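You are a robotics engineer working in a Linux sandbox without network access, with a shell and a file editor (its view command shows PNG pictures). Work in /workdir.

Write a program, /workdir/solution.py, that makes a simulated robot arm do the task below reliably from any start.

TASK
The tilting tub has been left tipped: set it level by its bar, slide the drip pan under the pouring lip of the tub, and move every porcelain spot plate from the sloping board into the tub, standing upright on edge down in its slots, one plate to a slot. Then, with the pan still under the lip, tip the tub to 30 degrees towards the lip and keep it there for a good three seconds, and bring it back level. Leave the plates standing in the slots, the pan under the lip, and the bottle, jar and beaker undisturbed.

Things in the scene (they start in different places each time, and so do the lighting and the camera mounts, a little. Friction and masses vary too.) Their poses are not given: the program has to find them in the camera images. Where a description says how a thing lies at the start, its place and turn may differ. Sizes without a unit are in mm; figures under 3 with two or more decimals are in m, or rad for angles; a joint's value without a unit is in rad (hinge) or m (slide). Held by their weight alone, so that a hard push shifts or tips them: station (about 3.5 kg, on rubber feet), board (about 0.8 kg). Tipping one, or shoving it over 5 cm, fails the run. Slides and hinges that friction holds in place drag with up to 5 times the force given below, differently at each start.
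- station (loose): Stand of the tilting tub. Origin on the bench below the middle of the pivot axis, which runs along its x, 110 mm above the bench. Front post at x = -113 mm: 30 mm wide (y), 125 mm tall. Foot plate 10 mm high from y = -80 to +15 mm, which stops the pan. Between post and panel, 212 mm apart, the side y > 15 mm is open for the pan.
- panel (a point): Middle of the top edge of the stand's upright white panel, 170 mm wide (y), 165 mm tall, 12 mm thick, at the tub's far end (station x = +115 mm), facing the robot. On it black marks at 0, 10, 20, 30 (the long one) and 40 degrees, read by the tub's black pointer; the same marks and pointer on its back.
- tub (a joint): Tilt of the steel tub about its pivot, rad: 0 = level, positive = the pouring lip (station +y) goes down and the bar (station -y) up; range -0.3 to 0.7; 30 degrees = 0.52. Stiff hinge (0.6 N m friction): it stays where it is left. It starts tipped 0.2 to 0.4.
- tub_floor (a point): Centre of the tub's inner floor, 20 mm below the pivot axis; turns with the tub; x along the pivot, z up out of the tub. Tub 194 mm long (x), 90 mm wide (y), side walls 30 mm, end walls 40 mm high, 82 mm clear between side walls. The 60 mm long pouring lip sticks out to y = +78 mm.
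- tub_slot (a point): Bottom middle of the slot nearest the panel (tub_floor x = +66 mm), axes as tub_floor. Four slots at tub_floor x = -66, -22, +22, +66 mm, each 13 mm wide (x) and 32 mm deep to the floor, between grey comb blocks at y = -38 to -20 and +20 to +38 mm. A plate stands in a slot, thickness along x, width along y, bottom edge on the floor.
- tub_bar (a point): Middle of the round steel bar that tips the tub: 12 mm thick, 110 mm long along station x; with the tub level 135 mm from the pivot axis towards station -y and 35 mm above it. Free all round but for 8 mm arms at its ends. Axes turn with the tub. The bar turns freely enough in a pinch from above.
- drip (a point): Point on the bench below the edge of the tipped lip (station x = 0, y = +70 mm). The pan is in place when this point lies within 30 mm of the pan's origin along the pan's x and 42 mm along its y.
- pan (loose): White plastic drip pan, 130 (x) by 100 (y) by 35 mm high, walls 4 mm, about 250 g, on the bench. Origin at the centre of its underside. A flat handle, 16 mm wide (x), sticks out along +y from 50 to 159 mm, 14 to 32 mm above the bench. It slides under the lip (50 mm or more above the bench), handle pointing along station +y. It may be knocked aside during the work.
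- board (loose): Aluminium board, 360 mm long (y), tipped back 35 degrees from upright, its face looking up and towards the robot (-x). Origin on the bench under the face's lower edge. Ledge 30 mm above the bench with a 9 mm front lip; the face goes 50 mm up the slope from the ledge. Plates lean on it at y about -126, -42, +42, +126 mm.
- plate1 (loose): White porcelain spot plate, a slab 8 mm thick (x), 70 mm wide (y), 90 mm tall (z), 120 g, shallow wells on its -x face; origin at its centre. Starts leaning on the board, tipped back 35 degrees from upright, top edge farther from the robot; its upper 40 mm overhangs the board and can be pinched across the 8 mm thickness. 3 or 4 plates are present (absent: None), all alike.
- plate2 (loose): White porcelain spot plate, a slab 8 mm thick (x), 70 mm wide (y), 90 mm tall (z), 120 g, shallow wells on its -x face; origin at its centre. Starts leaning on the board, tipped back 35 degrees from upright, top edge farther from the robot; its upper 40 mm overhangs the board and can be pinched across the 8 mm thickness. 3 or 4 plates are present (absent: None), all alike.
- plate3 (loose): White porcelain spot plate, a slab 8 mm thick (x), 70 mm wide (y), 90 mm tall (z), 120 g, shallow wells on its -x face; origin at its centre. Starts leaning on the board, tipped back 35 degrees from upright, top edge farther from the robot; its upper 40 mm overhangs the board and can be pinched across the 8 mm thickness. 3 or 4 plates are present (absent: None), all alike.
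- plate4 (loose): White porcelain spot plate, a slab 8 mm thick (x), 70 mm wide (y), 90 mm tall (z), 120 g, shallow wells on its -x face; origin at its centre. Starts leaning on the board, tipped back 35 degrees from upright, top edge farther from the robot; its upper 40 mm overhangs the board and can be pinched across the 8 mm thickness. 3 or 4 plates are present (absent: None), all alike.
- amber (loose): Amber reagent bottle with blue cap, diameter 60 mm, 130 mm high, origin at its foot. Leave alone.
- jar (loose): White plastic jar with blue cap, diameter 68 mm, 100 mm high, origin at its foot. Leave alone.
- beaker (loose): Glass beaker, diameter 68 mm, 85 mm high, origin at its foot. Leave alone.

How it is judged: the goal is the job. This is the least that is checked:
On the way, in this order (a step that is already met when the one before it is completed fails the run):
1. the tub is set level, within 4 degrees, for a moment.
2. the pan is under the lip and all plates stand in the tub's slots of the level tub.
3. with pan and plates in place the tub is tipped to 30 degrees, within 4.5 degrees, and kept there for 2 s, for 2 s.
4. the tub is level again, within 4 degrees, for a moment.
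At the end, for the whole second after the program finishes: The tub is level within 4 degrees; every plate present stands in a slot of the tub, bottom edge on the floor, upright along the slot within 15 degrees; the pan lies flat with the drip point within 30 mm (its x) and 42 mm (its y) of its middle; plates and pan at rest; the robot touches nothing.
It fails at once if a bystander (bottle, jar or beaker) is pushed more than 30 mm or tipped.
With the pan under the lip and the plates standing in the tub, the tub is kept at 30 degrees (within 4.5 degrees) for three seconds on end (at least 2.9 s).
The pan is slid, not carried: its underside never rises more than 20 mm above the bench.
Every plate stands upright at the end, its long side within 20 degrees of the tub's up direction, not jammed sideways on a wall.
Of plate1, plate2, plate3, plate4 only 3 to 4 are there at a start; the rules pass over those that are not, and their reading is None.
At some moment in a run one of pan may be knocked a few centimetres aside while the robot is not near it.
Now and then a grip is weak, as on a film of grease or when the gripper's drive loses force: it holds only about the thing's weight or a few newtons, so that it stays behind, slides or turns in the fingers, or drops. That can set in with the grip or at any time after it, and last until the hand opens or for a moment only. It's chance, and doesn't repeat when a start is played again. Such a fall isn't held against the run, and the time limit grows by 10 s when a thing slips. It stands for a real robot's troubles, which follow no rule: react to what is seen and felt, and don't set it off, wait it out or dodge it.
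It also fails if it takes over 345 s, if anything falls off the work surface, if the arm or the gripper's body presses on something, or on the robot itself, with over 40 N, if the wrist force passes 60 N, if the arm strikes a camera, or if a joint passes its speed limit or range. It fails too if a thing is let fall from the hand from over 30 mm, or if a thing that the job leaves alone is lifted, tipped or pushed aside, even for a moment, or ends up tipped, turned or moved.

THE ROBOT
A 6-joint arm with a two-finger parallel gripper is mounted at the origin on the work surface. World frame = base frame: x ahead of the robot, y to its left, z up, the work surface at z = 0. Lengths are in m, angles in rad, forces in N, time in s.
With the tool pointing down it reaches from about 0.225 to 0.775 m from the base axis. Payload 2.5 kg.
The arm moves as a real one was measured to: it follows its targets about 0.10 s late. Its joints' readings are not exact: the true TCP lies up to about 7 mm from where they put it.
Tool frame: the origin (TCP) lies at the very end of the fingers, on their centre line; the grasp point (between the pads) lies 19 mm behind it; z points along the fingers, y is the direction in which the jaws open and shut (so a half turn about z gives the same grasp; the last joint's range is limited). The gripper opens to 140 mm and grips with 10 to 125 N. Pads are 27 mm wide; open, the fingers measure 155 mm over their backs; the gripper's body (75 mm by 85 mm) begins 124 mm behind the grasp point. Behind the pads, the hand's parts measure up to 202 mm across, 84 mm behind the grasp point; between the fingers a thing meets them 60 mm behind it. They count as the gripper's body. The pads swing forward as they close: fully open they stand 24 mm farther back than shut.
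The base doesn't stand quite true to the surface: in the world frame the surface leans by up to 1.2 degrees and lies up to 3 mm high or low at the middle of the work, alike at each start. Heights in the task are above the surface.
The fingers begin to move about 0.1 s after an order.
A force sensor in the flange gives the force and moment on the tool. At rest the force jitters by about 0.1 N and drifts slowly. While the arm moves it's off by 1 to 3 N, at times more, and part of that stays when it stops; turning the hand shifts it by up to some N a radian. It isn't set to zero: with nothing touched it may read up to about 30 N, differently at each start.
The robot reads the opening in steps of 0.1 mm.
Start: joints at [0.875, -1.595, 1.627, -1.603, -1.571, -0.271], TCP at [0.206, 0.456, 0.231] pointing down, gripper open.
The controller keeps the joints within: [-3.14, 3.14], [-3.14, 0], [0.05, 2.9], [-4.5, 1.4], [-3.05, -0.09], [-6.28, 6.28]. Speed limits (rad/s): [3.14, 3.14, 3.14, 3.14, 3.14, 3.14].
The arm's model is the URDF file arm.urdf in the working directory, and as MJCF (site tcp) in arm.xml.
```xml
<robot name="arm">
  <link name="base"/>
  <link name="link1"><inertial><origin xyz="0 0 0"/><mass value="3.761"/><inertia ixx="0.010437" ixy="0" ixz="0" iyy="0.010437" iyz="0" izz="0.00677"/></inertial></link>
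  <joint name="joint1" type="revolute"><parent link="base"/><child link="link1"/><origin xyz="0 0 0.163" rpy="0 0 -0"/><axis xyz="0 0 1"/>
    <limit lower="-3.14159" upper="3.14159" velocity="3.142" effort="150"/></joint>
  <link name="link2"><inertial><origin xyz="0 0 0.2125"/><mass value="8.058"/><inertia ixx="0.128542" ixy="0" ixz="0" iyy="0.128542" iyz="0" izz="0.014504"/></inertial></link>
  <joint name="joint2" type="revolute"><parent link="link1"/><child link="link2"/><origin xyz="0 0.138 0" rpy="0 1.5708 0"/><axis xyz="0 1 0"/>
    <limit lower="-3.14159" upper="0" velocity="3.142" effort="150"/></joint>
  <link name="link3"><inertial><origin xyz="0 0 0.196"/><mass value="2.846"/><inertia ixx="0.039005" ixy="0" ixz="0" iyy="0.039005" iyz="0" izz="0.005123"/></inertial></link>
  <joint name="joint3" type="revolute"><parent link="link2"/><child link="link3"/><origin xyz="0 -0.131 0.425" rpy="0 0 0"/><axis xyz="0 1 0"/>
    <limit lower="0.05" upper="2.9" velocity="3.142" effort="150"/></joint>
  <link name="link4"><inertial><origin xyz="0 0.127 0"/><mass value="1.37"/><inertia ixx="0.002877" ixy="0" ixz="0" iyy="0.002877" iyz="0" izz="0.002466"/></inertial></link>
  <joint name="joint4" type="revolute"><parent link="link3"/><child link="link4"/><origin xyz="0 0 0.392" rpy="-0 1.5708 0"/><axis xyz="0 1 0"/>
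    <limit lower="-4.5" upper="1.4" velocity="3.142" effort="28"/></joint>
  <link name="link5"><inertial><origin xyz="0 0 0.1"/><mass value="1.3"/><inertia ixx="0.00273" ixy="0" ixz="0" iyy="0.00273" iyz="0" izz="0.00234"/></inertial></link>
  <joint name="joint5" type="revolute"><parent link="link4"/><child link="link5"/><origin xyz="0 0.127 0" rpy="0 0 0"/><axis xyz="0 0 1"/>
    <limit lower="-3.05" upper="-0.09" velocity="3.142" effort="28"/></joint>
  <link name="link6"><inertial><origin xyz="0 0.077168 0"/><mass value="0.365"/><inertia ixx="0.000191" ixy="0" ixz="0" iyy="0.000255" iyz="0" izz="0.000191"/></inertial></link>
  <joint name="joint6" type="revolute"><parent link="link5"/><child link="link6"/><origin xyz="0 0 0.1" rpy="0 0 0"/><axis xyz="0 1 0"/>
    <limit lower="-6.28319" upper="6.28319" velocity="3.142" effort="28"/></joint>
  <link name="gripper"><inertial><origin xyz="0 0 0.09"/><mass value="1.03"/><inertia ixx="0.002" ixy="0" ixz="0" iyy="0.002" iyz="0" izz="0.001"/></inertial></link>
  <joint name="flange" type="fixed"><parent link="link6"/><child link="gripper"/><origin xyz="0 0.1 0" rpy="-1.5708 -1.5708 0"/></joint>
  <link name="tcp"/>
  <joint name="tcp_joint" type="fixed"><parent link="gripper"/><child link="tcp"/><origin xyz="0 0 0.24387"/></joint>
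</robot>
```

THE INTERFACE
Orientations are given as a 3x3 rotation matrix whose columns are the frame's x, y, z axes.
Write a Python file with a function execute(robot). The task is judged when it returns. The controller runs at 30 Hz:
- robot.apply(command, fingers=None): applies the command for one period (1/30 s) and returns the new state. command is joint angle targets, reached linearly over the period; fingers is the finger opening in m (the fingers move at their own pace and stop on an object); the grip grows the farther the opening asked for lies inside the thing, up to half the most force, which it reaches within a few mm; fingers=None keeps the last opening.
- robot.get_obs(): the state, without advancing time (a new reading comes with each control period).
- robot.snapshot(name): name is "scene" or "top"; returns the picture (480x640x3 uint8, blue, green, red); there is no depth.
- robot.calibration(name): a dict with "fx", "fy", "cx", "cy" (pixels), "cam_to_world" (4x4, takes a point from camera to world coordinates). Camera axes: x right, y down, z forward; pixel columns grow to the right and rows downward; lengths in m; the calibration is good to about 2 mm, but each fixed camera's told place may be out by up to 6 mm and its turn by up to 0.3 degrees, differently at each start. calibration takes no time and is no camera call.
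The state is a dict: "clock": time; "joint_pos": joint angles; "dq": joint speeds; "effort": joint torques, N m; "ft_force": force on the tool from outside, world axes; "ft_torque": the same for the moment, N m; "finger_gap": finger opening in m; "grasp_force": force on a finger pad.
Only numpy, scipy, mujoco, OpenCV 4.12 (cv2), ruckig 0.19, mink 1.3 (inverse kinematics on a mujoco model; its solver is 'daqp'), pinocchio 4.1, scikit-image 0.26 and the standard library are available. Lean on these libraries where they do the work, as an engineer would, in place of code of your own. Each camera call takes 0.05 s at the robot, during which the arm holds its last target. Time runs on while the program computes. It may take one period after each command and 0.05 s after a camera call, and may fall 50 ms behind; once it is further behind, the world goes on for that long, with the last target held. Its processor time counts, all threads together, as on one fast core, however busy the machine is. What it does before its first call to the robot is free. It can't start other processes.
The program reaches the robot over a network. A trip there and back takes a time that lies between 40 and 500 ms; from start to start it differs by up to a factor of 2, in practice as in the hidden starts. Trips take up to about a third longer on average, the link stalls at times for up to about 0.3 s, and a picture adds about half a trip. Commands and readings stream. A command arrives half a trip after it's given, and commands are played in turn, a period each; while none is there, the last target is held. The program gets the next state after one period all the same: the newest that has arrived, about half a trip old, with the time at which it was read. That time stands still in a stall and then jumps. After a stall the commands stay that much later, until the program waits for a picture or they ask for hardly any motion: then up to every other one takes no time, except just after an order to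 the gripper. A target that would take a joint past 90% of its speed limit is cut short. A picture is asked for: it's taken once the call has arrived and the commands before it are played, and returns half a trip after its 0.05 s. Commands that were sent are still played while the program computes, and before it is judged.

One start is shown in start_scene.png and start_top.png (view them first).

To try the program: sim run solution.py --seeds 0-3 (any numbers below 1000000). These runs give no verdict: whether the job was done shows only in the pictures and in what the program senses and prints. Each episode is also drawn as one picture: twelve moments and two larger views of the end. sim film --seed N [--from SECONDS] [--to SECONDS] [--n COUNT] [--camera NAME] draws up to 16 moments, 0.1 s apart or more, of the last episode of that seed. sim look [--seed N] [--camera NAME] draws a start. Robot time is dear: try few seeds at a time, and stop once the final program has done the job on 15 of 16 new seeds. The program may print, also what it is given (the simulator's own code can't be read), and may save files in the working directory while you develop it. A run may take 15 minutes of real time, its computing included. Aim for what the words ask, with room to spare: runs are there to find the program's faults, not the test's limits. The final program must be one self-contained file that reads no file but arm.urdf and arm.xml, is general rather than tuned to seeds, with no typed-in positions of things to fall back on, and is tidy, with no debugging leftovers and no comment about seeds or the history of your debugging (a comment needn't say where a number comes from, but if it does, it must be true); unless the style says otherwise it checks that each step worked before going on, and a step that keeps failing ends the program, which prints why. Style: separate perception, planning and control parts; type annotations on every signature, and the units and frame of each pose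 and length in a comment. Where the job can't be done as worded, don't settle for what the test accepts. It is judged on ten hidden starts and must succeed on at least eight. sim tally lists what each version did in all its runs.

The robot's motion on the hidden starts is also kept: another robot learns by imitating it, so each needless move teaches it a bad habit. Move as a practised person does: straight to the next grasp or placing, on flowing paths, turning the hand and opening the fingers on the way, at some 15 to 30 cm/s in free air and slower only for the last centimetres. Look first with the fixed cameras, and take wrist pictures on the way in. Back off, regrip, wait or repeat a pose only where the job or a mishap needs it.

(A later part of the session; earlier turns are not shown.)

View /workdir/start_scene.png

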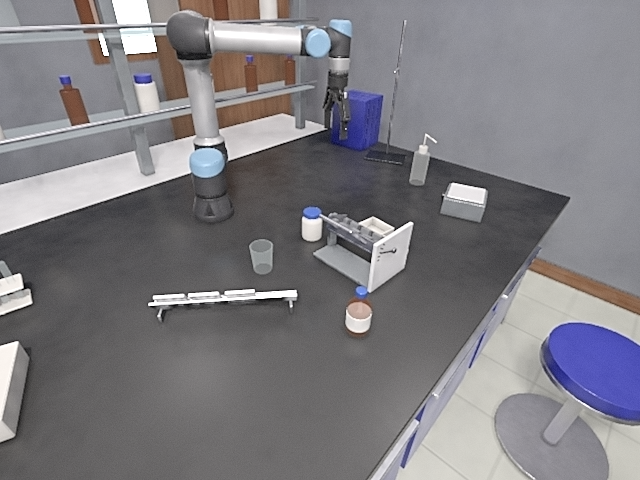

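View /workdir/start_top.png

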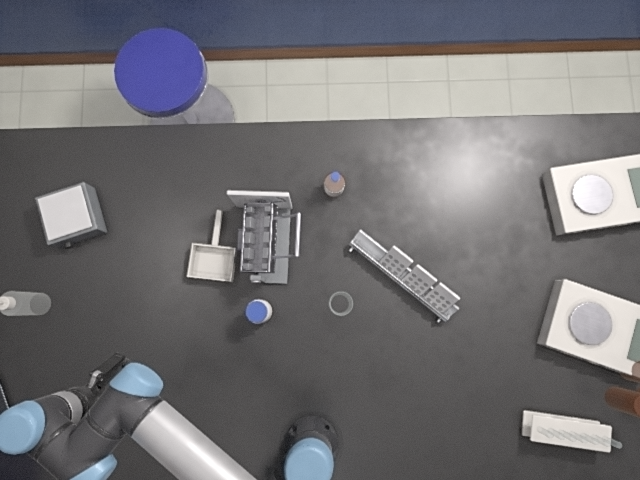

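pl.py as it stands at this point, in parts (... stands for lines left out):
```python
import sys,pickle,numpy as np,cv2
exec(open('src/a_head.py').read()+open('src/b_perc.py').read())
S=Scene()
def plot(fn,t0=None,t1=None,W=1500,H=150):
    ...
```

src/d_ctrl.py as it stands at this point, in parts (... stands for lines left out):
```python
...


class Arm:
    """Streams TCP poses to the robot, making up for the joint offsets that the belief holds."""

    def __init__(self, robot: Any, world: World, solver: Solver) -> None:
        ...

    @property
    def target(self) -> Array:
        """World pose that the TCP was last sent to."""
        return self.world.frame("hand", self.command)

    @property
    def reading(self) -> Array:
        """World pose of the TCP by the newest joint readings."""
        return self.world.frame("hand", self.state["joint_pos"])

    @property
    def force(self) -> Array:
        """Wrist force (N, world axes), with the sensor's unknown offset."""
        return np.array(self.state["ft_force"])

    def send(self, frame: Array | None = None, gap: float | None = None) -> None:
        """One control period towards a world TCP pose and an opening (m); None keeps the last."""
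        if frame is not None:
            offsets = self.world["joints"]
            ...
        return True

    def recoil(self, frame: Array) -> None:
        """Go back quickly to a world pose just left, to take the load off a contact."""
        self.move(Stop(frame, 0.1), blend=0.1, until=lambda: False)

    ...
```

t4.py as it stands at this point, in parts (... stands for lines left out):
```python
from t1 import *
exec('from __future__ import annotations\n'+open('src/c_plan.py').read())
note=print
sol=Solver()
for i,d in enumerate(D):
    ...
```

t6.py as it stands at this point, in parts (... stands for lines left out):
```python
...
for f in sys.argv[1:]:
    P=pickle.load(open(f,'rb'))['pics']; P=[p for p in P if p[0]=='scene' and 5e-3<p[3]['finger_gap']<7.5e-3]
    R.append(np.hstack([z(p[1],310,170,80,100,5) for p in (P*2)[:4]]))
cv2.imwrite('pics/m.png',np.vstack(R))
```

```bash
cd /workdir; python - <<'E'
s=open('src/b_perc.py').read()
# --- plates row, beaker, and later helpers ---
a=s.index('def find_plates'); b=s.index('def find_capped')
s=s[:a]+'''def leaning_guesses(world: World, view: View) -> list[Array]:
    """Bench-frame poses, for use with LEANING, at which a top view seems to show a leaning plate."""
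    corners = [(-50, -35), (3, -35), (3, 35), (-50, 35)]
    return list(filter(faces_robot, propose(world, view, 0.105, corners, 16, closed=False)))


def find_plates(world: World, views: Sequence[View]) -> list[str]:
    """Find one leaning plate, then the others in its row, and the board under them."""
    first, view = world.branch(), views[0]
    if not best_fit(first, PLATES[0], leaning_guesses(world, view), views, 3, LEANING):
        return []
    found = first.frame(PLATES[0])
    row = between(first.frame("bench"), found) @ np.linalg.inv(LEANING)
    first.stage(view.joints, view.gap)
    line, slides = outline(first, PLATES[0], view), np.arange(-0.28, 0.28, MM)
    score, offsets = np.zeros(len(slides)), []
    for skew in np.linspace(-2 * DEG, 2 * DEG, 9):
        shifts = np.outer(slides, (first.frame("bench") @ row)[:3, :3] @ (skew, 1, 0))
        pixels = first.project(view, carry(found, line.points) + shifts[:, None])
        score = np.maximum(score, edge_evidence(view.rise(pixels, line.normals), True).mean(1))
    enough = 0.6 * score[np.abs(slides) < 3 * MM].max()
    while len(offsets) < len(PLATES) and score.max() > enough:
        offsets.append(slides[score.argmax()])
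        score[np.abs(slides - offsets[-1]) < 2 * PLATE_HALF[1]] = 0
    names = list(PLATES[:len(offsets)])

    def suppose(middle: float) -> tuple[float, World]:
        """The board with its middle so far (m) along the row, and how well its outline then shows."""
        trial = world.branch()
        trial.place("board", "bench", row @ pose((0, middle, 0)), (5 * MM, 0, 0.7 * MM, 0, 0, 2 * DEG), LEANING)
        for name, offset in zip(names, sorted(offsets)):
            trial.place(name, "board", pose((0, offset - middle, 0)), (0.3 * MM, 4 * MM, 0.3 * MM, 0, 0, 0))
        fit(trial, names, views, 3)
        board = outline(trial, "board", views[-1])
        across = outline_pixels(trial, board) + np.linspace(-2, 2, 5)[:, None, None] * board.normals
        return float(edge_evidence(views[-1].rise(across, board.normals), False).max(0).mean()), trial

    # Three plates side by side leave a free place at one end of the board or the other.
    middle, spare = (min(offsets) + max(offsets)) / 2, np.ptp(offsets) < 2.5 * PLATE_PITCH
    trials = [suppose(middle + shift) for shift in ((-PLATE_PITCH / 2, PLATE_PITCH / 2) if spare else (0,))]
    world.adopt(max(trials, key=lambda trial: trial[0])[1])
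    return names


def find_beaker(world: World, view: View) -> None:
    """Place the beaker by the thin bright ring of its rim in a top view."""
    radius, height = BYSTANDERS["beaker"]
    size = (radius - MM) * view.focal[0] / (world.camera(view)[2, 3] - height)
    ridges = np.minimum(cv2.morphologyEx(cv2.GaussianBlur(view.grey, (0, 0), 0.8), cv2.MORPH_TOPHAT, np.ones((7, 7))), 25)
    distance = np.hypot(*np.mgrid[-20:21, -20:21])
    score = cv2.matchTemplate(ridges, np.exp(-0.5 * (distance - size) ** 2).astype(np.float32), cv2.TM_CCOEFF_NORMED)
    rows, columns = np.nonzero(score > 0.4)
    pixels = np.c_[columns, rows][np.argsort(-score[rows, columns])] + 20.0
    world.stage(view.joints, view.gap)
    for spot, geom in zip(world.lift(view, pixels, height), world.scene.cast(*world.rays(view, pixels))[0]):
        if geom < 0 and within_reach(spot):
            world.place("beaker", "bench", pose(spot * (1, 1, 0)), [0] * 6)
            return


'''+s[b:]
s=s.replace('''if 0.009 < radius < 0.045 and spot[0] > 0 and REACH[0] < np.hypot(*spot[:2]) < REACH[1] + 0.1:''','if 0.009 < radius < 0.045 and within_reach(spot):')
s=s.replace('''if length < 0.03 or start[0] < 0 or not REACH[0] < np.linalg.norm(start) < REACH[1] + 0.05:''','if length < 0.03 or not within_reach(start):')
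s=s.replace('''def propose(''','''def within_reach(point: Array) -> bool:
    """Whether a bench-frame point (m) lies ahead of the arm, in or just beyond its reach."""
    return bool(point[0] > 0 and REACH[0] < np.hypot(*point[:2]) < REACH[1] + 0.1)


def propose(''')
s=s.replace('''plates can be found")
    see_tilt''','''plates can be found")
    find_beaker(world, views[0])
    see_tilt''')
a=s.index('def refit(')
s=s[:a]+'''def refit(world: World, names: Sequence[str], views: Sequence[View], reach: int, enough: float = 0.55) -> bool | None:
    """Refine things near their believed poses.  False: the views deny them there; None: too little of them shows."""
    trial = world.branch()
    share, count = fit(trial, names, views, reach)
    note('  refit',names,[v.camera for v in views],share,count)  # DEV
    if count < 12:
        return None
    if share >= enough:
        world.adopt(trial)
    return share >= enough


def see_station(world: World, views: Sequence[View]) -> None:
    """Refresh the stand, which a push may have shifted, and the tub's tilt; the last view is the scene's."""
    old=world.frame('station')  # DEV
    world.loosen("station", (1 * MM, 1.5 * MM, 0, 0, 0, 0.4 * DEG))
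    if not refit(world, ["station"], views, 3, 0.45):
        world.loosen("station", ON_BENCH)
        if not refit(world, ["station"], views, 9, 0.45):
            raise Failure("the tub's stand can't be found again")
    see_tilt(world, views[-1])
    note('station moved',twist(between(old,world.frame('station')))[[0,1,5]]*[1e3,1e3,57.3],'tilt',world.tilt/DEG)  # DEV


def see_pan(world: World, views: Sequence[View]) -> None:
    """Confirm the pan where it is believed to be, or find it again after a knock; the first view is from the top."""
    world.loosen("pan", (MM, MM, 0, 0, 0, 0.5 * DEG))
    if not refit(world, ["pan"], views, 2, 0.7) and not find_pan(world, views):
        raise Failure("the pan can't be found")
    note('pan at',twist(between(world.frame('station'),world.frame('pan')))[[0,1,5]]*[1e3,1e3,57.3])  # DEV


def see_in_slot(world: World, name: str, slot: int, views: Sequence[View]) -> bool | None:
    """Whether a plate stands in a slot, where it may lean a little; None if the arm hides it."""
    trial = world.branch()
    trial.place(name, "tub", pose((SLOTS[slot], 0, FLOOR)), (1.5 * MM, 3 * MM, 0.5 * MM, 0.5 * DEG, 4 * DEG, 2 * DEG), STANDING)
    standing = refit(trial, [name], views, 4)
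    if standing is not False:
        world.adopt(trial)
    return standing


def see_on_board(world: World, name: str, along: float, views: Sequence[View]) -> bool:
    """Whether a plate leans on the board about so far (m) from its middle."""
    trial = world.branch()
    trial.place(name, "board", pose((0, along, 0)), (2 * MM, 8 * MM, MM, 0, 0, 2 * DEG))
    if leaning := bool(refit(trial, [name], views, 5, 0.65)):
        world.adopt(trial)
    return leaning


def find_fallen(world: World, name: str, views: Sequence[View]) -> bool:
    """Search for a plate that leans anywhere on the board or lies flat; the first view is from the top."""
    world.forget(name)
    board, bench = world.frame("board"), world.frame("bench")
    taken = [between(board, world.frame(other))[:3, 3] for other in PLATES if other in world.mounts]
    for guess in leaning_guesses(world, views[0]):
        spot = between(board, bench @ guess @ LEANING)[:3, 3]
        if (abs(spot[0]) < 0.01 and abs(spot[1]) < 0.18 and all(np.linalg.norm(spot - other) > 0.06 for other in taken)
                and see_on_board(world, name, spot[1], views)):
            return True
    corners = [(-45, -35), (45, -35), (45, 35), (-45, 35)]
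    return best_fit(world, name, propose(world, views[0], 2 * PLATE_HALF[0], corners, 12), views, 3, LYING, 0.65)


def feel_pinch(world: World, name: str, point: Array, joints: Array, aside: float = 0.0) -> bool:
    """Learn that a point (m) of a thing lay between the jaws at joint readings (rad), off their middle by aside (m)."""
    def residual() -> Array:
        return carry(between(world.frame("hand", joints), world.frame(name)), point)[1:2] - aside
    return world.observe(residual, [0.5 * MM], world.chain(name) + ["joints"])


def take_in_hand(world: World, name: str, joints: Array, axis: int) -> None:
    """The jaws have shut along one of a plate's axes: it keeps its place in their plane and is squared to them."""
    world.remount(name, "hand", joints)
    held = world.mounts[name].before.copy()
    square = Rotation.align_vectors([(0, np.sign(held[1, axis]), 0)], [held[:3, axis]])[0]
    held[:3, :3], held[1, 3] = square.as_matrix() @ held[:3, :3], 0
    along = np.arange(3) == axis
    world.confine(name, held, np.r_[~along, along])
    world.loosen(name, np.r_[np.where(along, 0.2 * MM, 0.7 * MM), along * 0.5 * DEG])


'''
s=s.replace('''    def frame(self, name''','''    def forget(self, name: str) -> None:
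        """Take a thing out of the scene until it is found again."""
        self.mounts.pop(name, None)

    def frame(self, name''')
s=s.replace('''    def remount(self, name: str, parent: str, joints: Array, after: Array = np.eye(4)) -> None:''','''    def remount(self, name: str, parent: str, joints: Array) -> None:''').replace(" self.frame(name, joints)) @ np.linalg.inv(after)"," self.frame(name, joints))").replace("self.mounts[name] = Mount(parent, before, after)\n\n    def confine","self.mounts[name] = Mount(parent, before, np.eye(4))\n\n    def confine")
open('src/b_perc.py','w').write(s)

s=open('src/a_head.py').read()
s=s.replace('POINTER_X =','PLATE_PITCH = 0.084                       # m, between the places on the board\nPOINTER_X =')
s=s.replace('''class Failure(Exception):
    """A step can't be done; the text says why."""
''','''class Mishap(Exception):
    """A step went wrong in a way that another try may mend."""


class Failure(Exception):
    """The job can't be finished; the text says why."""
''')
a=s.index('# A plate leaning on the board, in')
s=s[:a]+'''def partway(first: Array, second: Array, share: float) -> Array:
    """The pose that lies a share of the way from one pose to another."""
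    step = share * twist(between(first, second))
    return first @ pose(step[:3], step[3:])


# Poses of a plate in an upright frame on what carries it: leaning on the board (the frame lies on
# the bench below its top edge), standing on its bottom edge, and lying flat.
LEANING = pose((0, 0, 0.107), (0, LEAN, 0)) @ pose((0, 0, -PLATE_HALF[2]))
STANDING = pose((0, 0, PLATE_HALF[2]))
LYING = pose((0, 0, PLATE_HALF[0]), (0, np.pi / 2, 0))


'''
s=s.replace("# The tub's frame lies on its pivot axis and turns with it.","# The tub's frame lies on its pivot axis and turns with it; the board's is that of a plate leaning at its middle.")
open('src/a_head.py','w').write(s)
E
cat > src/c_plan.py <<'E'
# ----------------------------------------------------------------------------------------------
# Planning
# ----------------------------------------------------------------------------------------------

PERIOD = 1 / 30          # s
CRUISE = 0.27            # m/s in free air
TURN_RATE = 1.5          # rad/s of the hand
TRAVEL_HEIGHT = 0.215    # m above the bench, of the fingertips when they cross the stand
PLATE_DEPTH = 0.029      # m, how far the fingertips reach down a leaning plate
PAD_HALF_WIDTH = 0.0135  # m
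DOWN = pose(turn=(np.pi, 0, 0))          # the hand points down a frame's z axis, jaws along its y
QUARTER = pose(turn=(0, 0, np.pi / 2))
HALF = pose(turn=(0, 0, np.pi))


class Solver:
    """Inverse kinematics within the joint ranges."""

    def __init__(self) -> None:
        model = mujoco.MjModel.from_xml_path("arm.xml")
        self.configuration = mink.Configuration(model)
        self.task = mink.FrameTask("tcp", "site", position_cost=1.0, orientation_cost=0.3, lm_damping=1e-3)
        self.limits = [mink.ConfigurationLimit(model, min_distance_from_limits=0.03)]

    def solve(self, frame: Array, joints: Array, rounds: int) -> Array:
        """Joint angles (rad), near the given ones, that put the TCP at a world pose."""
        self.configuration.update(joints)
        self.task.set_target(mink.SE3.from_matrix(frame))
        for _ in range(rounds):
            speed = mink.solve_ik(self.configuration, [self.task], 1.0, "daqp", damping=1e-6, limits=self.limits)
            self.configuration.integrate_inplace(speed, 1.0)
        return self.configuration.q.copy()

    def elbow(self, frames: Iterable[Array], joints: Array) -> float:
        """The least bend (rad) of the elbow over world TCP poses; near zero the arm is at full stretch."""
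        return min(self.solve(frame, joints, 12)[2] for frame in frames)


@dataclass
class Stop:
    """A waypoint: world pose of the TCP, speed towards it (m/s) and finger opening on arrival (m)."""
    frame: Array
    speed: float = CRUISE
    gap: float | None = None


def smooth_path(start: Array, gap: float, stops: Sequence[Stop], blend: float = 0.45) -> list[tuple[Array, float]]:
    """World TCP poses and openings (m), one a period, along straight legs with corners rounded over blend (s)."""
    frames, gaps, times = [start], [gap], [0.0]
    for stop in stops:
        step = twist(between(frames[-1], stop.frame))
        times.append(times[-1] + max(np.linalg.norm(step[:3]) / stop.speed, np.linalg.norm(step[3:]) / TURN_RATE, PERIOD))
        frames.append(stop.frame)
        gaps.append(gaps[-1] if stop.gap is None else stop.gap)
    frames, half = np.array(frames), int(blend / PERIOD / 2)
    clock = np.clip(np.arange(1 - half, np.ceil(times[-1] / PERIOD) + half + 1) * PERIOD, 0, times[-1])
    turns = Slerp(times, Rotation.from_matrix(frames[:, :3, :3]))(clock).as_quat()
    turns[1:] *= np.cumprod(np.sign(np.sum(turns[1:] * turns[:-1], 1)))[:, None]
    track = np.c_[turns, np.array([np.interp(clock, times, frames[:, axis, 3]) for axis in range(3)]).T]
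    window = np.hanning(2 * half + 3)[1:-1] ** 0.5
    track = convolve1d(track, window / window.sum(), axis=0, mode="nearest")
    path = np.tile(np.eye(4), (len(clock), 1, 1))
    path[:, :3, :3], path[:, :3, 3] = Rotation.from_quat(track[:, :4]).as_matrix(), track[:, 4:]
    return list(zip(path, np.interp(clock, times, gaps)))


def nearest_turn(grasp: Array, present: Array) -> Array:
    """A world TCP pose or its half-turned twin, whichever needs less turning from the present one."""
    return max((grasp, grasp @ HALF), key=lambda frame: np.trace(between(present, frame)[:3, :3]))


def raised(frame: Array, height: float) -> Array:
    """A world pose moved straight up by a height (m)."""
    return pose((0, 0, height)) @ frame


def aloft(world: World, frame: Array, height: float = TRAVEL_HEIGHT) -> Array:
    """A world pose, raised if need be to a height (m) above the bench."""
    return raised(frame, max(0.0, height - between(world.frame("bench"), frame)[2, 3]))


def clearance(world: World, name: str, frame: Array, gap: float = 0.0, ignore: Sequence[str] = ()) -> float:
    """Least distance (m, up to 3 cm) from a thing, or the hand at a gap (m), at a world pose to the other things."""
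    others = {other: world.frame(other) for other in world.things
              if other not in (name, *ignore) and "joints" not in world.chain(other)}
    world.scene.arrange({**others, name: frame}, gap)
    return world.scene.distance([name], others)


def pad_setback(gap: float) -> float:
    """How far (m) the fingertips stand behind the TCP at an opening (m)."""
    return 0.024 * (gap / 0.140) ** 2


def bar_grasp(world: World, tilt: float) -> Array:
    """World TCP pose that pinches the bar from above with the tub at a tilt (rad)."""
    bar = carry(pose((0, 0, PIVOT_HEIGHT), (-tilt, 0, 0)), BAR)
    return world.frame("station") @ pose(bar - (0, 0, 0.022)) @ DOWN


def bar_arc(world: World, start: Array, goal: float) -> list[Stop]:
    """Stops that carry the bar, pinched at a world TCP pose, from the present tilt to another (rad)."""
    origin, stops = bar_grasp(world, world.tilt)[:3, 3], []
    for tilt in np.linspace(world.tilt, goal, 8)[1:]:
        # The bar rolls along the pads as it turns, so the hand has to rise or sink that much farther.
        rolled = (tilt - world.tilt) * BAR_THICKNESS * 0.75
        stops.append(Stop(raised(pose(bar_grasp(world, tilt)[:3, 3] - origin) @ start, rolled), 0.055))
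    return stops


def slot_frame(world: World, slot: int) -> Array:
    """World pose of a plate standing in the middle of a slot."""
    return world.frame("tub") @ pose((SLOTS[slot], 0, FLOOR)) @ STANDING


def pan_in_place(world: World) -> bool:
    """Whether the drip point lies over the pan with room to spare, the handle pointing outwards."""
    pan = between(world.frame("station"), world.frame("pan"))
    drip = carry(np.linalg.inv(pan), DRIP)
    return bool(abs(drip[0]) < 0.022 and abs(drip[1]) < 0.030 and abs(heading(pan)) < 25 * DEG)


@dataclass(frozen=True)
class PanGrip:
    """A pinch across the pan's x at a point (m, pan frame) where it is so thick (m), the hand leaning to its +y (rad)."""
    x: float
    y: float
    thickness: float
    lean: float

    @property
    def frame(self) -> Array:
        """TCP pose in the pan's frame."""
        return pose((self.x, self.y, 0.014 + PAD_HALF_WIDTH * np.sin(self.lean)), (-self.lean, 0, 0)) @ QUARTER @ DOWN

    @property
    def opening(self) -> float:
        """Finger opening (m) on the way in and out."""
        return self.thickness + 0.022


# The handle where there is room for the hand, else a side wall.
PAN_GRIPS = (PanGrip(0, 0.11, 0.016, 0), PanGrip(0, 0.085, 0.016, 0), PanGrip(0, 0.135, 0.016, 0),
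             PanGrip(-0.063, 0.024, 0.004, 18 * DEG), PanGrip(0.063, 0.024, 0.004, 18 * DEG),
             PanGrip(0, 0.135, 0.016, 18 * DEG))


def plan_slide(world: World, present: Array) -> tuple[PanGrip, list[Array]]:
    """A grip, and the TCP poses in the stand's frame that slide the pan under the lip, turning it on the way."""
    station, margin = world.frame("station"), 0.014
    start, goal = between(station, world.frame("pan")), DRIP[:2] + (0, 3 * MM)
    origin, share, routes, plans = start[:2, 3], np.linspace(0, 1, 13), [], []
    yaws = heading(start) * np.cos(np.minimum(share / 0.8, 1) * 1.57) ** 1.5
    for swing in (0, 0.03, 0.06, 0.09):  # m, how far the path bows away from the stand
        mouth = goal + (0, 0.4 * np.linalg.norm(origin - goal) + swing)
        points = BPoly(np.array([origin, origin + (0, swing), mouth, goal])[:, None], [0, 1])(share)
        pans = [pose((*point, 0), (0, 0, yaw)) for point, yaw in zip(points, yaws)]
        # The pan may start or end close to the stand, so less room is asked for near both ends.
        asked = np.minimum(margin, 0.2 * np.linalg.norm(points[:, None] - [origin, goal], axis=2).min(1) - 2 * MM)
        routes.append((min(clearance(world, "pan", station @ pan) - need for pan, need in zip(pans, asked)), pans))
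    for grip, (spare, pans) in itertools.product(PAN_GRIPS, routes):
        hand = between(station @ pans[0], nearest_turn(station @ pans[0] @ grip.frame, present))
        checks = [(raised(station @ pan @ hand, up), grip.opening) for pan in (pans[0], pans[-1]) for up in (0, 0.04, 0.08)]
        checks += [(station @ pan @ hand, grip.thickness) for pan in pans[1:-1]]
        spare = min(spare, *(clearance(world, "hand", frame, gap, ["pan"]) - margin for frame, gap in checks))
        plans.append((spare, grip, [pan @ hand for pan in pans]))
        if spare >= 0:
            break
    spare, grip, path = max(plans, key=lambda plan: plan[0])
    note('slide plan',spare*1e3,grip.x,grip.y,len(plans),origin*1e3,heading(start)/DEG)  # DEV
    if spare < -margin:
        raise Failure("there is no room to slide the pan under the lip")
    return grip, path


@dataclass
class Pick:
    """World TCP poses for taking a leaning plate: on the way in, the grasp, and on the way out."""
    approach: list[Array]
    grasp: Array
    leave: list[Array]


def plan_pick(world: World, solver: Solver, name: str, joints: Array) -> Pick:
    """Pinch a leaning plate's top from joint angles (rad), swinging the hand sideways if the reach is short."""
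    plate, present, plans = world.frame(name), world.frame("hand", joints), []

    def straighter(frame: Array, angle: float) -> Array:
        """A world TCP pose turned about its own origin by an angle (rad) towards upright."""
        return frame @ pose(turn=-angle * frame[:3, :3].T @ plate[:3, 1])

    for swing, slide in ((0, 0.03), (0, 0.02), *itertools.product(np.array([0, 12, -12, 24, -24]) * DEG, [0.012])):
        depth = PLATE_DEPTH - 0.010 * abs(np.sin(swing))
        grasp = nearest_turn(plate @ pose((0, 0, PLATE_HALF[2] - depth), (swing, 0, 0)) @ QUARTER @ DOWN, present)
        mouth, free = (pose(distance * plate[:3, 2]) @ grasp for distance in (0.04, slide))
        pick = Pick([straighter(raised(mouth, 0.045), 18 * DEG), straighter(mouth, 7 * DEG)], grasp,
                    [free, straighter(raised(free, 0.045), 10 * DEG)])
        plans.append((solver.elbow([pick.approach[1], *pick.leave], joints), pick))
        if plans[-1][0] > 0.45:
            break
    note('pick plan',len(plans),[round(p[0],2) for p in plans])  # DEV
    return max(plans, key=lambda plan: plan[0])[1]


EDGE_OPENING = 2 * PLATE_HALF[1] + 0.016   # m, round the long edges of a plate


def plan_edge_grasp(world: World, solver: Solver, name: str, joints: Array) -> Array:
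    """World TCP pose, the open pads just touching the bench, that takes a lying plate by its long edges."""
    flat, present, plans = world.frame(name) @ np.linalg.inv(LYING), world.frame("hand", joints), []
    for lean, end, along in itertools.product(np.array([15, 0, 30, 45]) * DEG, (np.eye(4), HALF), (0.015, 0.0, 0.032)):
        grasp = (flat @ end @ pose((along, 0, PAD_HALF_WIDTH * np.sin(lean)), (0, lean, 0)) @ DOWN
                 @ pose((0, 0, pad_setback(EDGE_OPENING))))
        grasp = nearest_turn(grasp, present)
        room = min(clearance(world, "hand", grasp @ pose((0, 0, -back)), EDGE_OPENING, [name])
                   for back in (0, 0.03, 0.06, 0.09, 0.12))
        if room > 2 * MM and solver.elbow([grasp @ pose((0, 0, -0.12))], joints) > 0.4:
            plans.append((room, grasp, end))
            if room > 0.012:
                break
    if not plans:
        raise Failure("a fallen plate lies where the hand has no room to take it")
    room, grasp, end = max(plans, key=lambda plan: plan[0])
    note('edge grasp',room*1e3,len(plans),between(flat,grasp)[:3,2])  # DEV
    # Both ends of a plate are alike: call the one nearer the hand its top.
    world.place(name, "bench", between(world.frame("bench"), flat @ end), (MM, MM, 0, 0, 0, DEG), LYING)
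    return grasp


E
cat > src/d_ctrl.py <<'E'
# ----------------------------------------------------------------------------------------------
# Control
# ----------------------------------------------------------------------------------------------

BUMP = 12.0           # N, change of force that counts as a collision in free air
STIFFNESS = 6000.0    # N/m, sideways, between the joint readings and a pinched bar
Test = Callable[[], bool]


def never() -> bool:
    return False


class Arm:
    """Streams TCP poses to the robot, making up for the joint offsets that the belief holds."""

    def __init__(self, robot: Any, world: World, solver: Solver) -> None:
        self.robot, self.world, self.solver = robot, world, solver
        self.state = robot.get_obs()
        self.command = self.joints                    # rad, last joint targets
        self.gap = float(self.state["finger_gap"])    # m, last opening asked for
        self.unloaded = self.force                    # N, world axes: the reading before the last pinch of the bar

    @property
    def joints(self) -> Array:
        """The newest joint readings (rad)."""
        return np.array(self.state["joint_pos"])

    @property
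    def target(self) -> Array:
        """World pose that the TCP was last sent to."""
        return self.world.frame("hand", self.command)

    @property
    def reading(self) -> Array:
        """World pose of the TCP by the newest joint readings."""
        return self.world.frame("hand", self.joints)

    @property
    def force(self) -> Array:
        """Wrist force (N, world axes), with the sensor's unknown offset."""
        return np.array(self.state["ft_force"])

    @property
    def pad_force(self) -> float:
        """Force (N) on a finger pad."""
        return float(self.state["grasp_force"])

    def empty(self) -> bool:
        """Whether the fingers have closed as far as asked without meeting anything."""
        return self.pad_force < 0.1 and self.state["finger_gap"] < self.gap + 0.3 * MM

    def send(self, frame: Array | None = None, gap: float | None = None) -> None:
        """One control period towards a world TCP pose and an opening (m); None keeps the last."""
        if frame is not None:
            offsets = self.world["joints"]
            self.command = self.solver.solve(frame, self.command + offsets, 2) - offsets
        self.gap = self.gap if gap is None else float(gap)
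        self.state = self.robot.apply(self.command, fingers=self.gap)

    def move(self, *stops: Stop, until: Test, blend: float = 0.45) -> bool:
        """Pass through the stops; False if the test ended the move first."""
        for frame, gap in smooth_path(self.target, self.gap, stops, blend):
            self.send(frame, gap)
            if until():
                return False
        return True

    def go(self, *stops: Stop) -> None:
        """Pass through stops in free air."""
        if not self.move(*stops, until=self.bump(BUMP)):
            self.recoil(self.reading)
            raise Mishap("the hand ran into something")

    def probe(self, *stops: Stop, against: Array) -> Array | None:
        """Pass through stops until a touch pushes back along a world direction; the joint readings (rad) then, if any."""
        touch = self.bump(4.0, against)
        if self.move(*stops, until=touch, blend=0.25) and self.settle(touch):
            return None
        joints = self.joints
        self.recoil(pose(0.4 * MM * against) @ self.reading)
        return joints

    def bump(self, limit: float, direction: Array | None = None) -> Test:
        """A test for the force having changed by limit (N) in half a second, along a world direction if given."""
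        recent = deque([self.force], maxlen=15)

        def test() -> bool:
            recent.append(self.force)
            change = np.mean(list(recent)[-2:], 0) - np.median(list(recent)[:5], 0)
            return bool((np.linalg.norm(change) if direction is None else change @ direction) > limit)
        return test

    def settle(self, until: Test = never) -> bool:
        """Hold the target until the readings have caught up with it; False if the test came first."""
        for _ in range(20):
            if np.abs(self.state["dq"]).max() < 0.02 and np.linalg.norm((self.target - self.reading)[:3, 3]) < MM:
                break
            self.send()
            if until():
                return False
        return True

    def recoil(self, frame: Array) -> None:
        """Go back quickly to a world pose just left, to take the load off a contact."""
        self.move(Stop(frame, 0.1), until=never, blend=0.1)

    def wait(self, duration: float, gap: float | None = None) -> None:
        """Hold the target for a duration (s), asking for an opening (m) if given."""
        for _ in range(round(duration / PERIOD)):
            self.send(gap=gap)

    def fingers(self, gap: float, *cameras: str) -> list[View]:
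        """Move the fingers until they reach an opening (m) or stop on something, taking pictures meanwhile."""
        self.wait(0.1, gap)
        views, gaps, closing = self.look(*cameras), {}, gap < self.state["finger_gap"]
        for _ in range(25):
            self.send()
            gaps[self.state["clock"]] = now = self.state["finger_gap"]
            last = list(gaps.values())[-3:]
            stopped = closing and self.pad_force > 8 and len(last) == 3 and np.ptp(last) < 0.25 * MM
            if stopped or abs(now - gap) < 0.3 * MM:
                break
        return views

    def look(self, *cameras: str) -> list[View]:
        views = []
        for camera in cameras:
            image, told = self.robot.snapshot(camera), self.robot.calibration(camera)
            self.state = self.robot.get_obs()
            views.append(View(camera, image, np.array([told["fx"], told["fy"]]), np.array([told["cx"], told["cy"]]),
                              np.array(told["cam_to_world"]), self.joints, self.state["finger_gap"]))
        return views

    def close_on_rod(self, thickness: float) -> tuple[Array, float]:
        """Close slowly on a fixed rod of a thickness (m) until a finger touches it.

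        Returns the joint readings (rad) then, and the rod's offset (m) along the TCP's y.
        """
        jaws, forces = self.target[:3, 1], []
        for gap in np.arange(self.gap, -0.01, -0.022 * PERIOD):
            self.send(gap=max(gap, thickness - 0.5 * MM))
            forces.append(self.force)
            self.unloaded = np.median(forces[-12:-3] or forces, axis=0)
            if self.pad_force > 0.4 or self.state["finger_gap"] < thickness:
                break
        push = (self.force - self.unloaded) @ jaws
        return self.joints, np.sign(push) * max(self.state["finger_gap"] - thickness, 0) / 2 + push / STIFFNESS

    def follow_yielding(self, stops: Sequence[Stop], side: Array, sense: float) -> bool:
        """Pass through stops with a pinched bar, giving way a little along a world direction.

        False if the bar is left behind, which shows as a push against the sense (+1 or -1) of the sideways travel.
        """
        give = 0.0  # m
        for frame, _ in smooth_path(self.target, self.gap, stops):
            load = self.force - self.unloaded
            if -sense * (load @ side) > 11 or np.linalg.norm(load) > 40:
                note('bar load',load)  # DEV
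                return False
            give = np.clip(give + load @ side / STIFFNESS * PERIOD / 0.4, -3 * MM, 3 * MM)
            self.send(pose(give * side) @ frame)
        note('turned give',give*1e3,self.force-self.unloaded,self.pad_force)  # DEV
        return True


E
cat > src/e_job.py <<'E'
# ----------------------------------------------------------------------------------------------
# The job
# ----------------------------------------------------------------------------------------------

POUR_TILT = 30 * DEG
POUR_TIME = 3.4            # s
WEAK_GRIP = 18.0           # N on a pad; a sound, firm grip gives 40 N or more
# Finger openings (m) asked for.  The eased grip lets a plate slide in the fingers before a contact gets hard.
BAR_OPEN, BAR_NEAR, BAR_GRIP = 0.042, 0.024, 0.0088
PLATE_OPEN, PLATE_GRIP, PLATE_EASED, SLOT_OPEN = 0.030, 0.002, 0.0073, 0.022


class Job:
    """The steps of the task, each checked by touch or sight and tried again after a mishap."""

    def __init__(self, robot: Any) -> None:
        self.world, self.solver = World(Scene()), Solver()
        self.arm = Arm(robot, self.world, self.solver)
        self.lookout = self.arm.target   # world TCP pose at which the arm hides nothing
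        self.plates = survey(self.world, self.arm.look("top", "scene"))[::-1]
        # Where (m along the board) each plate leant at the start.
        self.places = {name: between(self.world.frame("board"), self.world.frame(name))[1, 3] for name in self.plates}
        self.slotted: dict[str, int] = {}
        # Things let go since they were last seen: name, point (m, its frame) that lay between the jaws, joints (rad).
        self.released: list[tuple[str, Array, Array]] = []
        self.bar_felt = self.pan_doubted = False

    def run(self) -> None:
        note(self.plates,self.world.tilt/DEG,self.world.things)  # DEV
        self.attempt("level the tub", self.level_tub)
        self.attempt("slide the pan", self.slide_pan)
        self.attempt("pour", self.load_and_pour)
        self.attempt("leave all in order", self.finish)

    @staticmethod
    def attempt(what: str, step: Callable[[], None], tries: int = 5) -> None:
        for _ in range(tries):
            try:
                return step()
            except Mishap as mishap:
                reason = str(mishap)
                note('MISHAP')  # DEV
                print(f"Trying to {what}: {reason}.")
        raise Failure(f"can't {what}: {reason}")

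    def cross_to(self, frame: Array, gap: float) -> list[Stop]:
        """Stops that rise and cross to above a world TCP pose, setting the opening (m) on the way."""
        return [Stop(aloft(self.world, self.arm.target)), Stop(aloft(self.world, frame), gap=gap)]

    def review(self, views: Sequence[View]) -> None:
        """Check the pan and the plates in the tub, and learn the arm's offsets from what it has just put down."""
        world = self.world
        see_pan(world, views)
        for name, slot in list(self.slotted.items()):
            fresh = any(name == entry[0] for entry in self.released)
            if (fresh or len(views) > 1) and see_in_slot(world, name, slot, views) is False:
                del self.slotted[name]
                world.forget(name)
            elif fresh: note('  slotted',name,(carry(between(slot_frame(world,slot),world.frame(name)),(0,0,.045)))*1e3)  # DEV
        for name, point, joints in self.released:
            h=world.frame('hand',joints)  # DEV
            if name in world.mounts:
                ok=0  # DEV
                feel_pinch(world, name, point, joints)
                note('  pinch',name,(world.frame('hand',joints)-h)[:3,3]*1e3)  # DEV
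        self.released.clear()

    # --- The tub

    def reach_bar(self) -> None:
        arm, world = self.arm, self.world
        grasp = nearest_turn(bar_grasp(world, world.tilt), arm.target)
        arm.go(*self.cross_to(raised(grasp, 0.06), BAR_NEAR if self.bar_felt else BAR_OPEN),
               Stop(raised(grasp, 0.035)), Stop(grasp, 0.09))

    def pinch_bar(self) -> None:
        """Touch the bar with one finger, centre the hand on it so as not to shove the stand, and grip."""
        arm, world = self.arm, self.world
        joints, aside = arm.close_on_rod(BAR_THICKNESS)
        shift = aside + between(arm.target, arm.reading)[1, 3]
        arm.move(Stop(arm.target @ pose((0, shift, 0)), 0.05, BAR_THICKNESS), until=never, blend=0.15)
        arm.fingers(BAR_GRIP)
        note('bar aside',aside*1e3,arm.pad_force)  # DEV
        if arm.empty():
            arm.fingers(BAR_OPEN)
            see_station(world, arm.look("top", "scene"))
            raise Mishap("the fingers missed the bar")
        self.bar_felt = feel_pinch(world, "tub", BAR, joints, aside)

    def turn_tub(self, goal: float) -> None:
        """With the bar pinched, bring the tub to a tilt (rad) and confirm it by the pointer."""
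        arm, world = self.arm, self.world
        for _ in range(6):
            side = world.frame("station")[:3, 1]
            followed = arm.follow_yielding(bar_arc(world, arm.target, goal), side, np.sign(goal - world.tilt))
            arm.wait(0.1, None if followed else BAR_OPEN + 0.02)
            see_station(world, arm.look("scene"))
            miss = abs(world.tilt - goal)
            if not followed or miss > 5 * DEG or arm.empty():
                print("The bar slipped; taking it again.")
                arm.fingers(max(arm.gap, BAR_OPEN))
                arm.go(Stop(nearest_turn(bar_grasp(world, world.tilt), arm.target), 0.08), Stop(nearest_turn(bar_grasp(world, world.tilt), arm.target), gap=BAR_NEAR))
                self.pinch_bar()
            if miss < 1.8 * DEG:
                aside = (arm.force - arm.unloaded) @ arm.target[:3, 1] / STIFFNESS
                feel_pinch(world, "tub", BAR, arm.joints, aside)
                return
        raise Failure(f"the tub won't come to {goal / DEG:.0f} degrees")

    def level_tub(self) -> None:
        self.reach_bar()
        self.pinch_bar()
        self.turn_tub(0.0)
        see_pan(self.world, self.arm.fingers(PLATE_OPEN, "top"))

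    def load_and_pour(self) -> None:
        """Fill the slots, then tip the tub over the pan and bring it back."""
        arm, world = self.arm, self.world
        for name in self.plates:
            if name not in self.slotted:
                self.attempt("put a plate in the tub", functools.partial(self.load_plate, name), 7)
        if not pan_in_place(world):
            self.attempt("put the pan back", self.slide_pan)
        self.reach_bar()
        self.review(arm.look("top", "scene"))
        if len(self.slotted) < len(self.plates):
            raise Mishap("a plate isn't standing in its slot")
        if not pan_in_place(world):
            raise Mishap("the pan isn't under the lip")
        self.pinch_bar()
        self.turn_tub(POUR_TILT)
        arm.wait(POUR_TIME - 0.4)
        views = arm.look("top", "scene")
        see_station(world, views)
        see_pan(world, views)
        steady = abs(world.tilt - POUR_TILT) < 3.5 * DEG
        self.turn_tub(0.0)
        arm.fingers(PLATE_OPEN)
        if not steady:
            raise Mishap("the tub didn't stay tipped")
        if not pan_in_place(world):
            raise Mishap("the pan left its place during the pour")

    def finish(self) -> None:
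        """Take the hand away and see that everything is left as asked."""
        arm, world = self.arm, self.world
        if not pan_in_place(world):
            self.slide_pan()
        arm.go(*self.cross_to(nearest_turn(bar_grasp(world, 0.0), arm.target), arm.gap))
        views = arm.look("scene", "top")[::-1]
        see_station(world, views)
        self.review(views)
        if len(self.slotted) < len(self.plates):
            raise Failure("a plate has left its slot")
        if abs(world.tilt) > 3 * DEG:
            self.level_tub()
            raise Mishap("the tub wasn't level")
        if not pan_in_place(world):
            raise Mishap("the pan isn't under the lip")

    # --- The pan

    def slide_pan(self) -> None:
        """Slide the pan under the lip; where it ended up is checked in the next clear view."""
        arm, world = self.arm, self.world
        before = world.frame("pan")
        try:
            self.drag_pan()
        except Mishap:
            arm.fingers(max(arm.gap, 0.036))
            arm.go(*self.cross_to(nearest_turn(bar_grasp(world, 0.0), arm.target), arm.gap))
            views = arm.look("top", "scene")
            see_station(world, views)
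            see_pan(world, views)
            self.pan_doubted = np.linalg.norm((world.frame("pan") - before)[:3, 3]) < 4 * MM
            raise

    def drag_pan(self) -> None:
        arm, world = self.arm, self.world
        grip, path = plan_slide(world, arm.target)
        path = [world.frame("station") @ frame for frame in path]
        held = between(world.frame("pan"), path[0])
        arm.go(*self.cross_to(path[0], grip.opening), Stop(raised(path[0], 0.045)))
        # A fingertip must not come down on a pan that has been knocked meanwhile.
        if refit(world.branch(), ["pan"], arm.look("top", "scene"), 1, 0.5) is False and not self.pan_doubted:
            raise Mishap("the pan has moved")
        arm.go(Stop(path[0], 0.08))
        arm.fingers(max(grip.thickness - 0.006, 0))
        bump = arm.bump(20.0)

        def trouble() -> bool:
            return arm.pad_force < 8 or bump()
        if trouble() or not arm.move(*(Stop(frame, 0.16) for frame in path[1:-1]), Stop(path[-1], 0.08), until=trouble):
            reason = "the pan slipped" if arm.pad_force < 8 else "the pan ran into something"
            arm.recoil(arm.reading)
            raise Mishap(reason)
        arm.settle()
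        self.released.append(("pan", np.array([grip.x, grip.y, 0.023]), arm.joints))
        rest = between(world.frame("bench"), arm.reading @ np.linalg.inv(held))
        world.place("pan", "bench", pose((*rest[:2, 3], 0), (0, 0, heading(rest))), ON_BENCH)
        arm.fingers(grip.opening)

    # --- The plates

    def holding(self, name: str, plate: Array) -> Array:
        """World TCP pose that puts the held plate at a world pose."""
        return plate @ between(self.world.frame(name, self.arm.command), self.arm.target)

    def load_plate(self, name: str) -> None:
        """Move one plate, wherever it now is, into a free slot."""
        arm, world = self.arm, self.world
        slot = min(set(range(len(SLOTS))) - set(self.slotted.values()))
        if name not in world.mounts:
            self.seek(name, slot)
            if name in self.slotted:
                return
        if world.mounts[name].parent == "bench":
            self.pick_up(name)
        if abs(world.tilt) > 3 * DEG:
            self.level_tub()
        pick = self.grasp_plate(name)
        try:
            self.carry_plate(name, slot, pick)
            firmly = self.insert_plate(name, slot)
        except Mishap:
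            self.give_up_plate(name, self.places[name])
            raise
        self.released.append((name, np.array([0, 0, PLATE_HALF[2] - PLATE_DEPTH / 2]), arm.joints))
        self.slotted[name] = slot
        world.place(name, "tub", pose((SLOTS[slot], 0, FLOOR)), [0] * 6, STANDING)
        views = arm.fingers(SLOT_OPEN, *(("top", "scene") if firmly else ("top",)))
        if firmly:
            see_station(world, views)
        waiting = [other for other in self.plates if other in world.mounts and world.mounts[other].parent == "board"]
        world.loosen("board", (MM, MM, 0, 0, 0, 0.4 * DEG))
        if waiting and refit(world, waiting, views, 3) is False:
            for other in waiting:
                world.forget(other)

    def grasp_plate(self, name: str) -> Pick:
        arm, world = self.arm, self.world
        pick = plan_pick(world, self.solver, name, arm.command)
        stops = [Stop(pick.approach[1], 0.18, PLATE_OPEN), Stop(pick.grasp, 0.07)]
        distance = np.linalg.norm((arm.target - pick.grasp)[:3, 3])
        if distance > 0.1:
            start = aloft(world, arm.target)
            stops[:0] = [Stop(start), Stop(aloft(world, partway(start, pick.approach[0], 0.5))),
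                         Stop(pick.approach[0], gap=PLATE_OPEN)]
        elif abs(between(pick.grasp, arm.target)[1, 3]) < 4 * MM:
            del stops[0]
        try:
            arm.go(*stops)
            self.review(arm.fingers(PLATE_GRIP, "top"))
            if arm.empty():
                raise Mishap("the fingers missed the plate")
        except Mishap:
            arm.fingers(PLATE_OPEN)
            self.back_out()
            world.forget(name)
            raise
        note('plate grip',arm.state['finger_gap']*1e3,arm.pad_force)  # DEV
        take_in_hand(world, name, arm.joints, 0)
        return pick

    def back_out(self) -> None:
        """Draw the open hand back along its fingers, clear of a plate."""
        self.arm.move(Stop(self.arm.target @ pose((0, 0, -0.035)), 0.1), until=never)

    def carry_plate(self, name: str, slot: int, pick: Pick) -> None:
        """Draw the plate up the board and swing it upright, over the bar, to just above its slot."""
        arm, world = self.arm, self.world
        start = arm.target
        entry, over, mouth = (self.holding(name, slot_frame(world, slot) @ pose(shift)) for shift in (
            (0, BAR[1], 0.105), (0, 0, 0.070), (0, 0, SLOT_DEPTH + 0.010)))
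        free, lifted = (frame @ between(pick.grasp, start) for frame in pick.leave)
        middle = partway(lifted, entry, 0.35)
        middle[:3, 3] = *partway(lifted, entry, 0.2)[:2, 3], entry[2, 3] - 0.035
        bump = arm.bump(BUMP)

        def slipping() -> bool:
            """The plate is gone, or the grip has failed while the board can still take it back."""
            if HOOK(self,name): return True  # DEV
            return arm.empty() or (arm.pad_force < WEAK_GRIP and np.linalg.norm((arm.reading - start)[:3, 3]) < 0.02)
        if slipping() or not arm.move(Stop(free, 0.07), Stop(lifted, 0.18), Stop(middle), Stop(entry, gap=PLATE_GRIP),
                                      Stop(over, gap=PLATE_EASED), Stop(mouth, 0.1), until=lambda: slipping() or bump()):
            note('carry stopped',between(world.frame('station'),arm.reading)[:3,3]*1e3,arm.pad_force,np.linalg.norm((arm.reading - start)[:3, 3]))  # DEV
            if slipping():
                raise Mishap("the plate slipped")
            arm.recoil(arm.reading)
            raise Mishap("the plate ran into something")

    def insert_plate(self, name: str, slot: int) -> bool:
        """Lower the plate to the tub's floor, feeling along the tub for the slot; True if it met the comb first."""
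        arm, world = self.arm, self.world
        blocks, up = world.chain(name) + world.chain("tub"), world.frame("tub")[:3, 2]

        def offset(joints: Array) -> Array:
            """The plate's place (m) at joint readings (rad), in the frame of one standing in the slot."""
            return between(slot_frame(world, slot), world.frame(name, joints))[:3, 3]

        def at(aside: float, height: float) -> Array:
            """World TCP pose with the plate so far (m) along the tub from the slot and above the floor."""
            return self.holding(name, slot_frame(world, slot) @ pose((aside, 0, height)))

        doubt = world.spread(lambda: offset(arm.command), blocks)
        for aside in np.array([0, 3.5, -3.5, 7, -7][:5 if doubt[0] > 1.5 * MM else 3]) * MM:
            if aside:
                arm.move(Stop(raised(arm.target, 4 * MM), 0.05), Stop(at(aside, offset(arm.command)[2] + 4 * MM), 0.05),
                         until=never, blend=0.15)
            touched = arm.probe(Stop(at(aside, SLOT_DEPTH - 0.006), 0.028), Stop(at(aside, 0.005), 0.05),
                                Stop(at(aside, -0.008 if aside else -1.5 * doubt[2]), 0.013), against=up)
            note('contact',touched is not None,aside*1e3,offset(arm.joints if touched is None else touched)[2]*1e3,doubt*1e3,arm.pad_force)  # DEV
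            if arm.empty():
                raise Mishap("the plate slipped")
            if touched is None or offset(touched)[2] < SLOT_DEPTH - 0.005:
                if touched is not None and not aside:
                    world.observe(lambda: offset(touched)[2:], [0.5 * MM], blocks)
                return bool(aside)
        raise Mishap("the plate won't enter its slot")

    def give_up_plate(self, name: str, along: float) -> None:
        """Lean a badly held plate back on the board, so far (m) from its middle, and see whether it is there."""
        arm, world = self.arm, self.world
        arm.settle()
        if not arm.empty():
            self.shelve(name, along, PLATE_EASED, 0.0)
        arm.fingers(PLATE_OPEN)
        world.forget(name)
        views = arm.look("top", "scene")
        see_station(world, views)
        if not see_on_board(world, name, along, views) and between(world.frame("bench"), arm.target)[2, 3] < 0.12:
            self.back_out()

    def shelve(self, name: str, along: float, eased: float, upright: float) -> None:
        """Slide the held plate down the board's face to the ledge, with an eased opening (m).

        It is held more upright than the face by an angle (rad), so that its bottom edge leads.
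        """
        arm, world = self.arm, self.world
        board = world.frame("board") @ pose((0, along, 0))

        def at(off: float, height: float) -> Array:
            """World TCP pose with the plate's bottom edge so far (m) off the face and up from the ledge."""
            return self.holding(name, board @ pose((-off, 0, height - PLATE_HALF[2]), (0, -upright, 0)) @ STANDING)

        height = between(board, world.frame(name, arm.command))[:3, 3]
        off = -MM if upright else 0.5 * MM
        if np.linalg.norm(height) > 0.075:
            above = at(0.03, 0.045)
            stops = [Stop(aloft(world, arm.target, 0.26)), Stop(aloft(world, partway(arm.target, above, 0.85), 0.26)), Stop(above, 0.15)]
            arm.move(*stops, Stop(at(off, 0.03), 0.06, eased), until=arm.empty)
        else:
            arm.move(Stop(at(off, height[2]), 0.08, eased), until=arm.empty, blend=0.2)
        if not arm.empty():
            arm.probe(Stop(at(off, 0.006), 0.05), Stop(at(off, -0.004), 0.015), against=board[:3, 2])

    def seek(self, name: str, slot: int) -> None:
        """Take the arm out of the cameras' way and find a lost plate."""
        arm, world = self.arm, self.world
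        start = aloft(world, arm.target, 0.23)
        arm.go(Stop(partway(start, nearest_turn(bar_grasp(world, 0), start), 0.0)), Stop(nearest_turn(self.lookout, start)))
        views = arm.look("top", "scene")
        see_station(world, views)
        see_pan(world, views)
        if see_in_slot(world, name, slot, views):
            self.slotted[name] = slot
        elif not find_fallen(world, name, views):
            raise Failure("a plate has fallen and neither leans on the board nor lies flat on the bench")
        note('found',world.mounts[name].parent,between(world.frame('station'),world.frame(name))[:3,3]*1e3)  # DEV

    def pick_up(self, name: str) -> None:
        """Take a plate that lies on the bench by its long edges and lean it on the board again."""
        arm, world = self.arm, self.world
        grasp, width = plan_edge_grasp(world, self.solver, name, arm.command), 2 * PLATE_HALF[1]
        back, up = grasp @ pose((0, 0, -0.12)), world.frame("bench")[:3, 2]
        try:
            arm.go(*self.cross_to(back, EDGE_OPENING), Stop(back), Stop(grasp @ pose((0, 0, -0.035))),
                   Stop(raised(grasp, 0.014), 0.06))
            if arm.probe(Stop(raised(grasp, -0.012), 0.008), against=up) is None:
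                raise Mishap("the fingertips didn't find the bench")
            note('bench at',between(grasp,arm.target)[2,3]*1e3)  # DEV
            # The plate lies as it was seen relative to the fingertips on the bench; they swing forward on closing.
            world.place(name, "world", pose((arm.target - grasp)[:3, 3]) @ world.frame(name), [0] * 6)
            swing = pad_setback(EDGE_OPENING) - pad_setback(width - 0.004)
            arm.move(Stop(arm.target @ pose((0, 0, -swing - 0.3 * MM)), 0.02), until=never, blend=0.15)
            arm.fingers(width - 0.005)
            if arm.empty():
                raise Mishap("the fingers missed the fallen plate")
            take_in_hand(world, name, arm.joints, 1)
            along = self.free_place(name)
            arm.move(Stop(arm.target @ pose((0, 0, -0.12)), 0.12), until=arm.empty)
            if not arm.empty():
                self.shelve(name, along, width - 0.001, 6 * DEG)
            if arm.empty():
                raise Mishap("the plate slipped")
        finally:
            arm.fingers(EDGE_OPENING - 0.004)
            self.back_out()
            world.forget(name)
        if not see_on_board(world, name, along, arm.look("top", "scene")):
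            raise Mishap("the plate can't be seen on the board")
        arm.go(Stop(aloft(world, arm.target)))

    def free_place(self, name: str) -> float:
        """The place (m along the board) that lies farthest from the plates still leaning there."""
        world = self.world
        others = [self.places[other] for other in self.plates if other != name and other not in self.slotted]
        places = np.linspace(-0.14, 0.14, 15)
        return float(max(places, key=lambda place: min([0.12 - 0.01 * abs(place), *(abs(place - other) for other in others)])))


def execute(robot: Any) -> None:
    try:
        Job(robot).run()
        print("Done.")
    except Failure as failure:
        print(f"Stopped: {failure}.")
E
python - <<'E'
import os; os.chdir('/workdir')
s=open('src/a_head.py').read()
s=s.replace("FLOOR, COMB_TOP = -0.020, 0.012           # m, z in the tub's frame","FLOOR = -0.020                            # m, z in the tub's frame\nSLOT_DEPTH = 0.032                        # m")
s=s.replace("LEAN =","BAR_THICKNESS = 0.012                     # m\nLEAN =",1)
open('src/a_head.py','w').write(s)
s=open('src/b_perc.py').read()
s=s.replace('''    def observe(''','''    def spread(self, function: Callable[[], Array], blocks: Iterable[str]) -> Array:
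        """Standard deviations of a function's values, in their own units."""
        _, jacobian = self.linearise(function, blocks)
        return np.sqrt(np.diag(jacobian @ self.cov @ jacobian.T))

    def observe(''')
open('src/b_perc.py','w').write(s)
s=open('src/z_log.py').read()
s=s.replace("SPY=None\n","SPY=None\ndef HOOK(job,name): return False\n")
open('src/z_log.py','w').write(s)
E
cat > t4.py <<'E'
from t1 import *
exec('from __future__ import annotations\n'+open('src/c_plan.py').read())
note=print
sol=Solver(); ims=[]
for i,d in enumerate(D):
    t0=time.process_time()
    w=World(S); V=views(d); P=survey(w,V); w.set_tilt(0,0.01); t0=time.process_time()-t0
    t=time.process_time(); p=plan_slide(w,bar_grasp(w,0)); t=time.process_time()-t
    print(i,len(P),round(t0,2),round(t,2),w.things[2:4],'beaker' in w.things,[round(between(w.frame('board'),w.frame(n))[1,3]*1e3) for n in P])
    o=V[0].image.copy()
    for n in BYSTANDERS: cv2.circle(o,tuple(w.project(V[0],carry(w.frame(n),(0,0,BYSTANDERS[n][1]))).round().astype(int)),3,(0,0,255),-1)
    for y in (-.18,.18): cv2.circle(o,tuple(w.project(V[0],carry(w.frame('board'),(0,y,-.02))).round().astype(int)),2,(0,255,0),-1)
    ims.append(o[150:370,200:520])
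cv2.imwrite('pics/m.png',np.vstack([np.hstack(ims[i:i+5]) for i in range(0,20,5)]))
E
export OMP_NUM_THREADS=1 OPENBLAS_NUM_THREADS=1; python t4.py | sed 's/np.float64//g'
```

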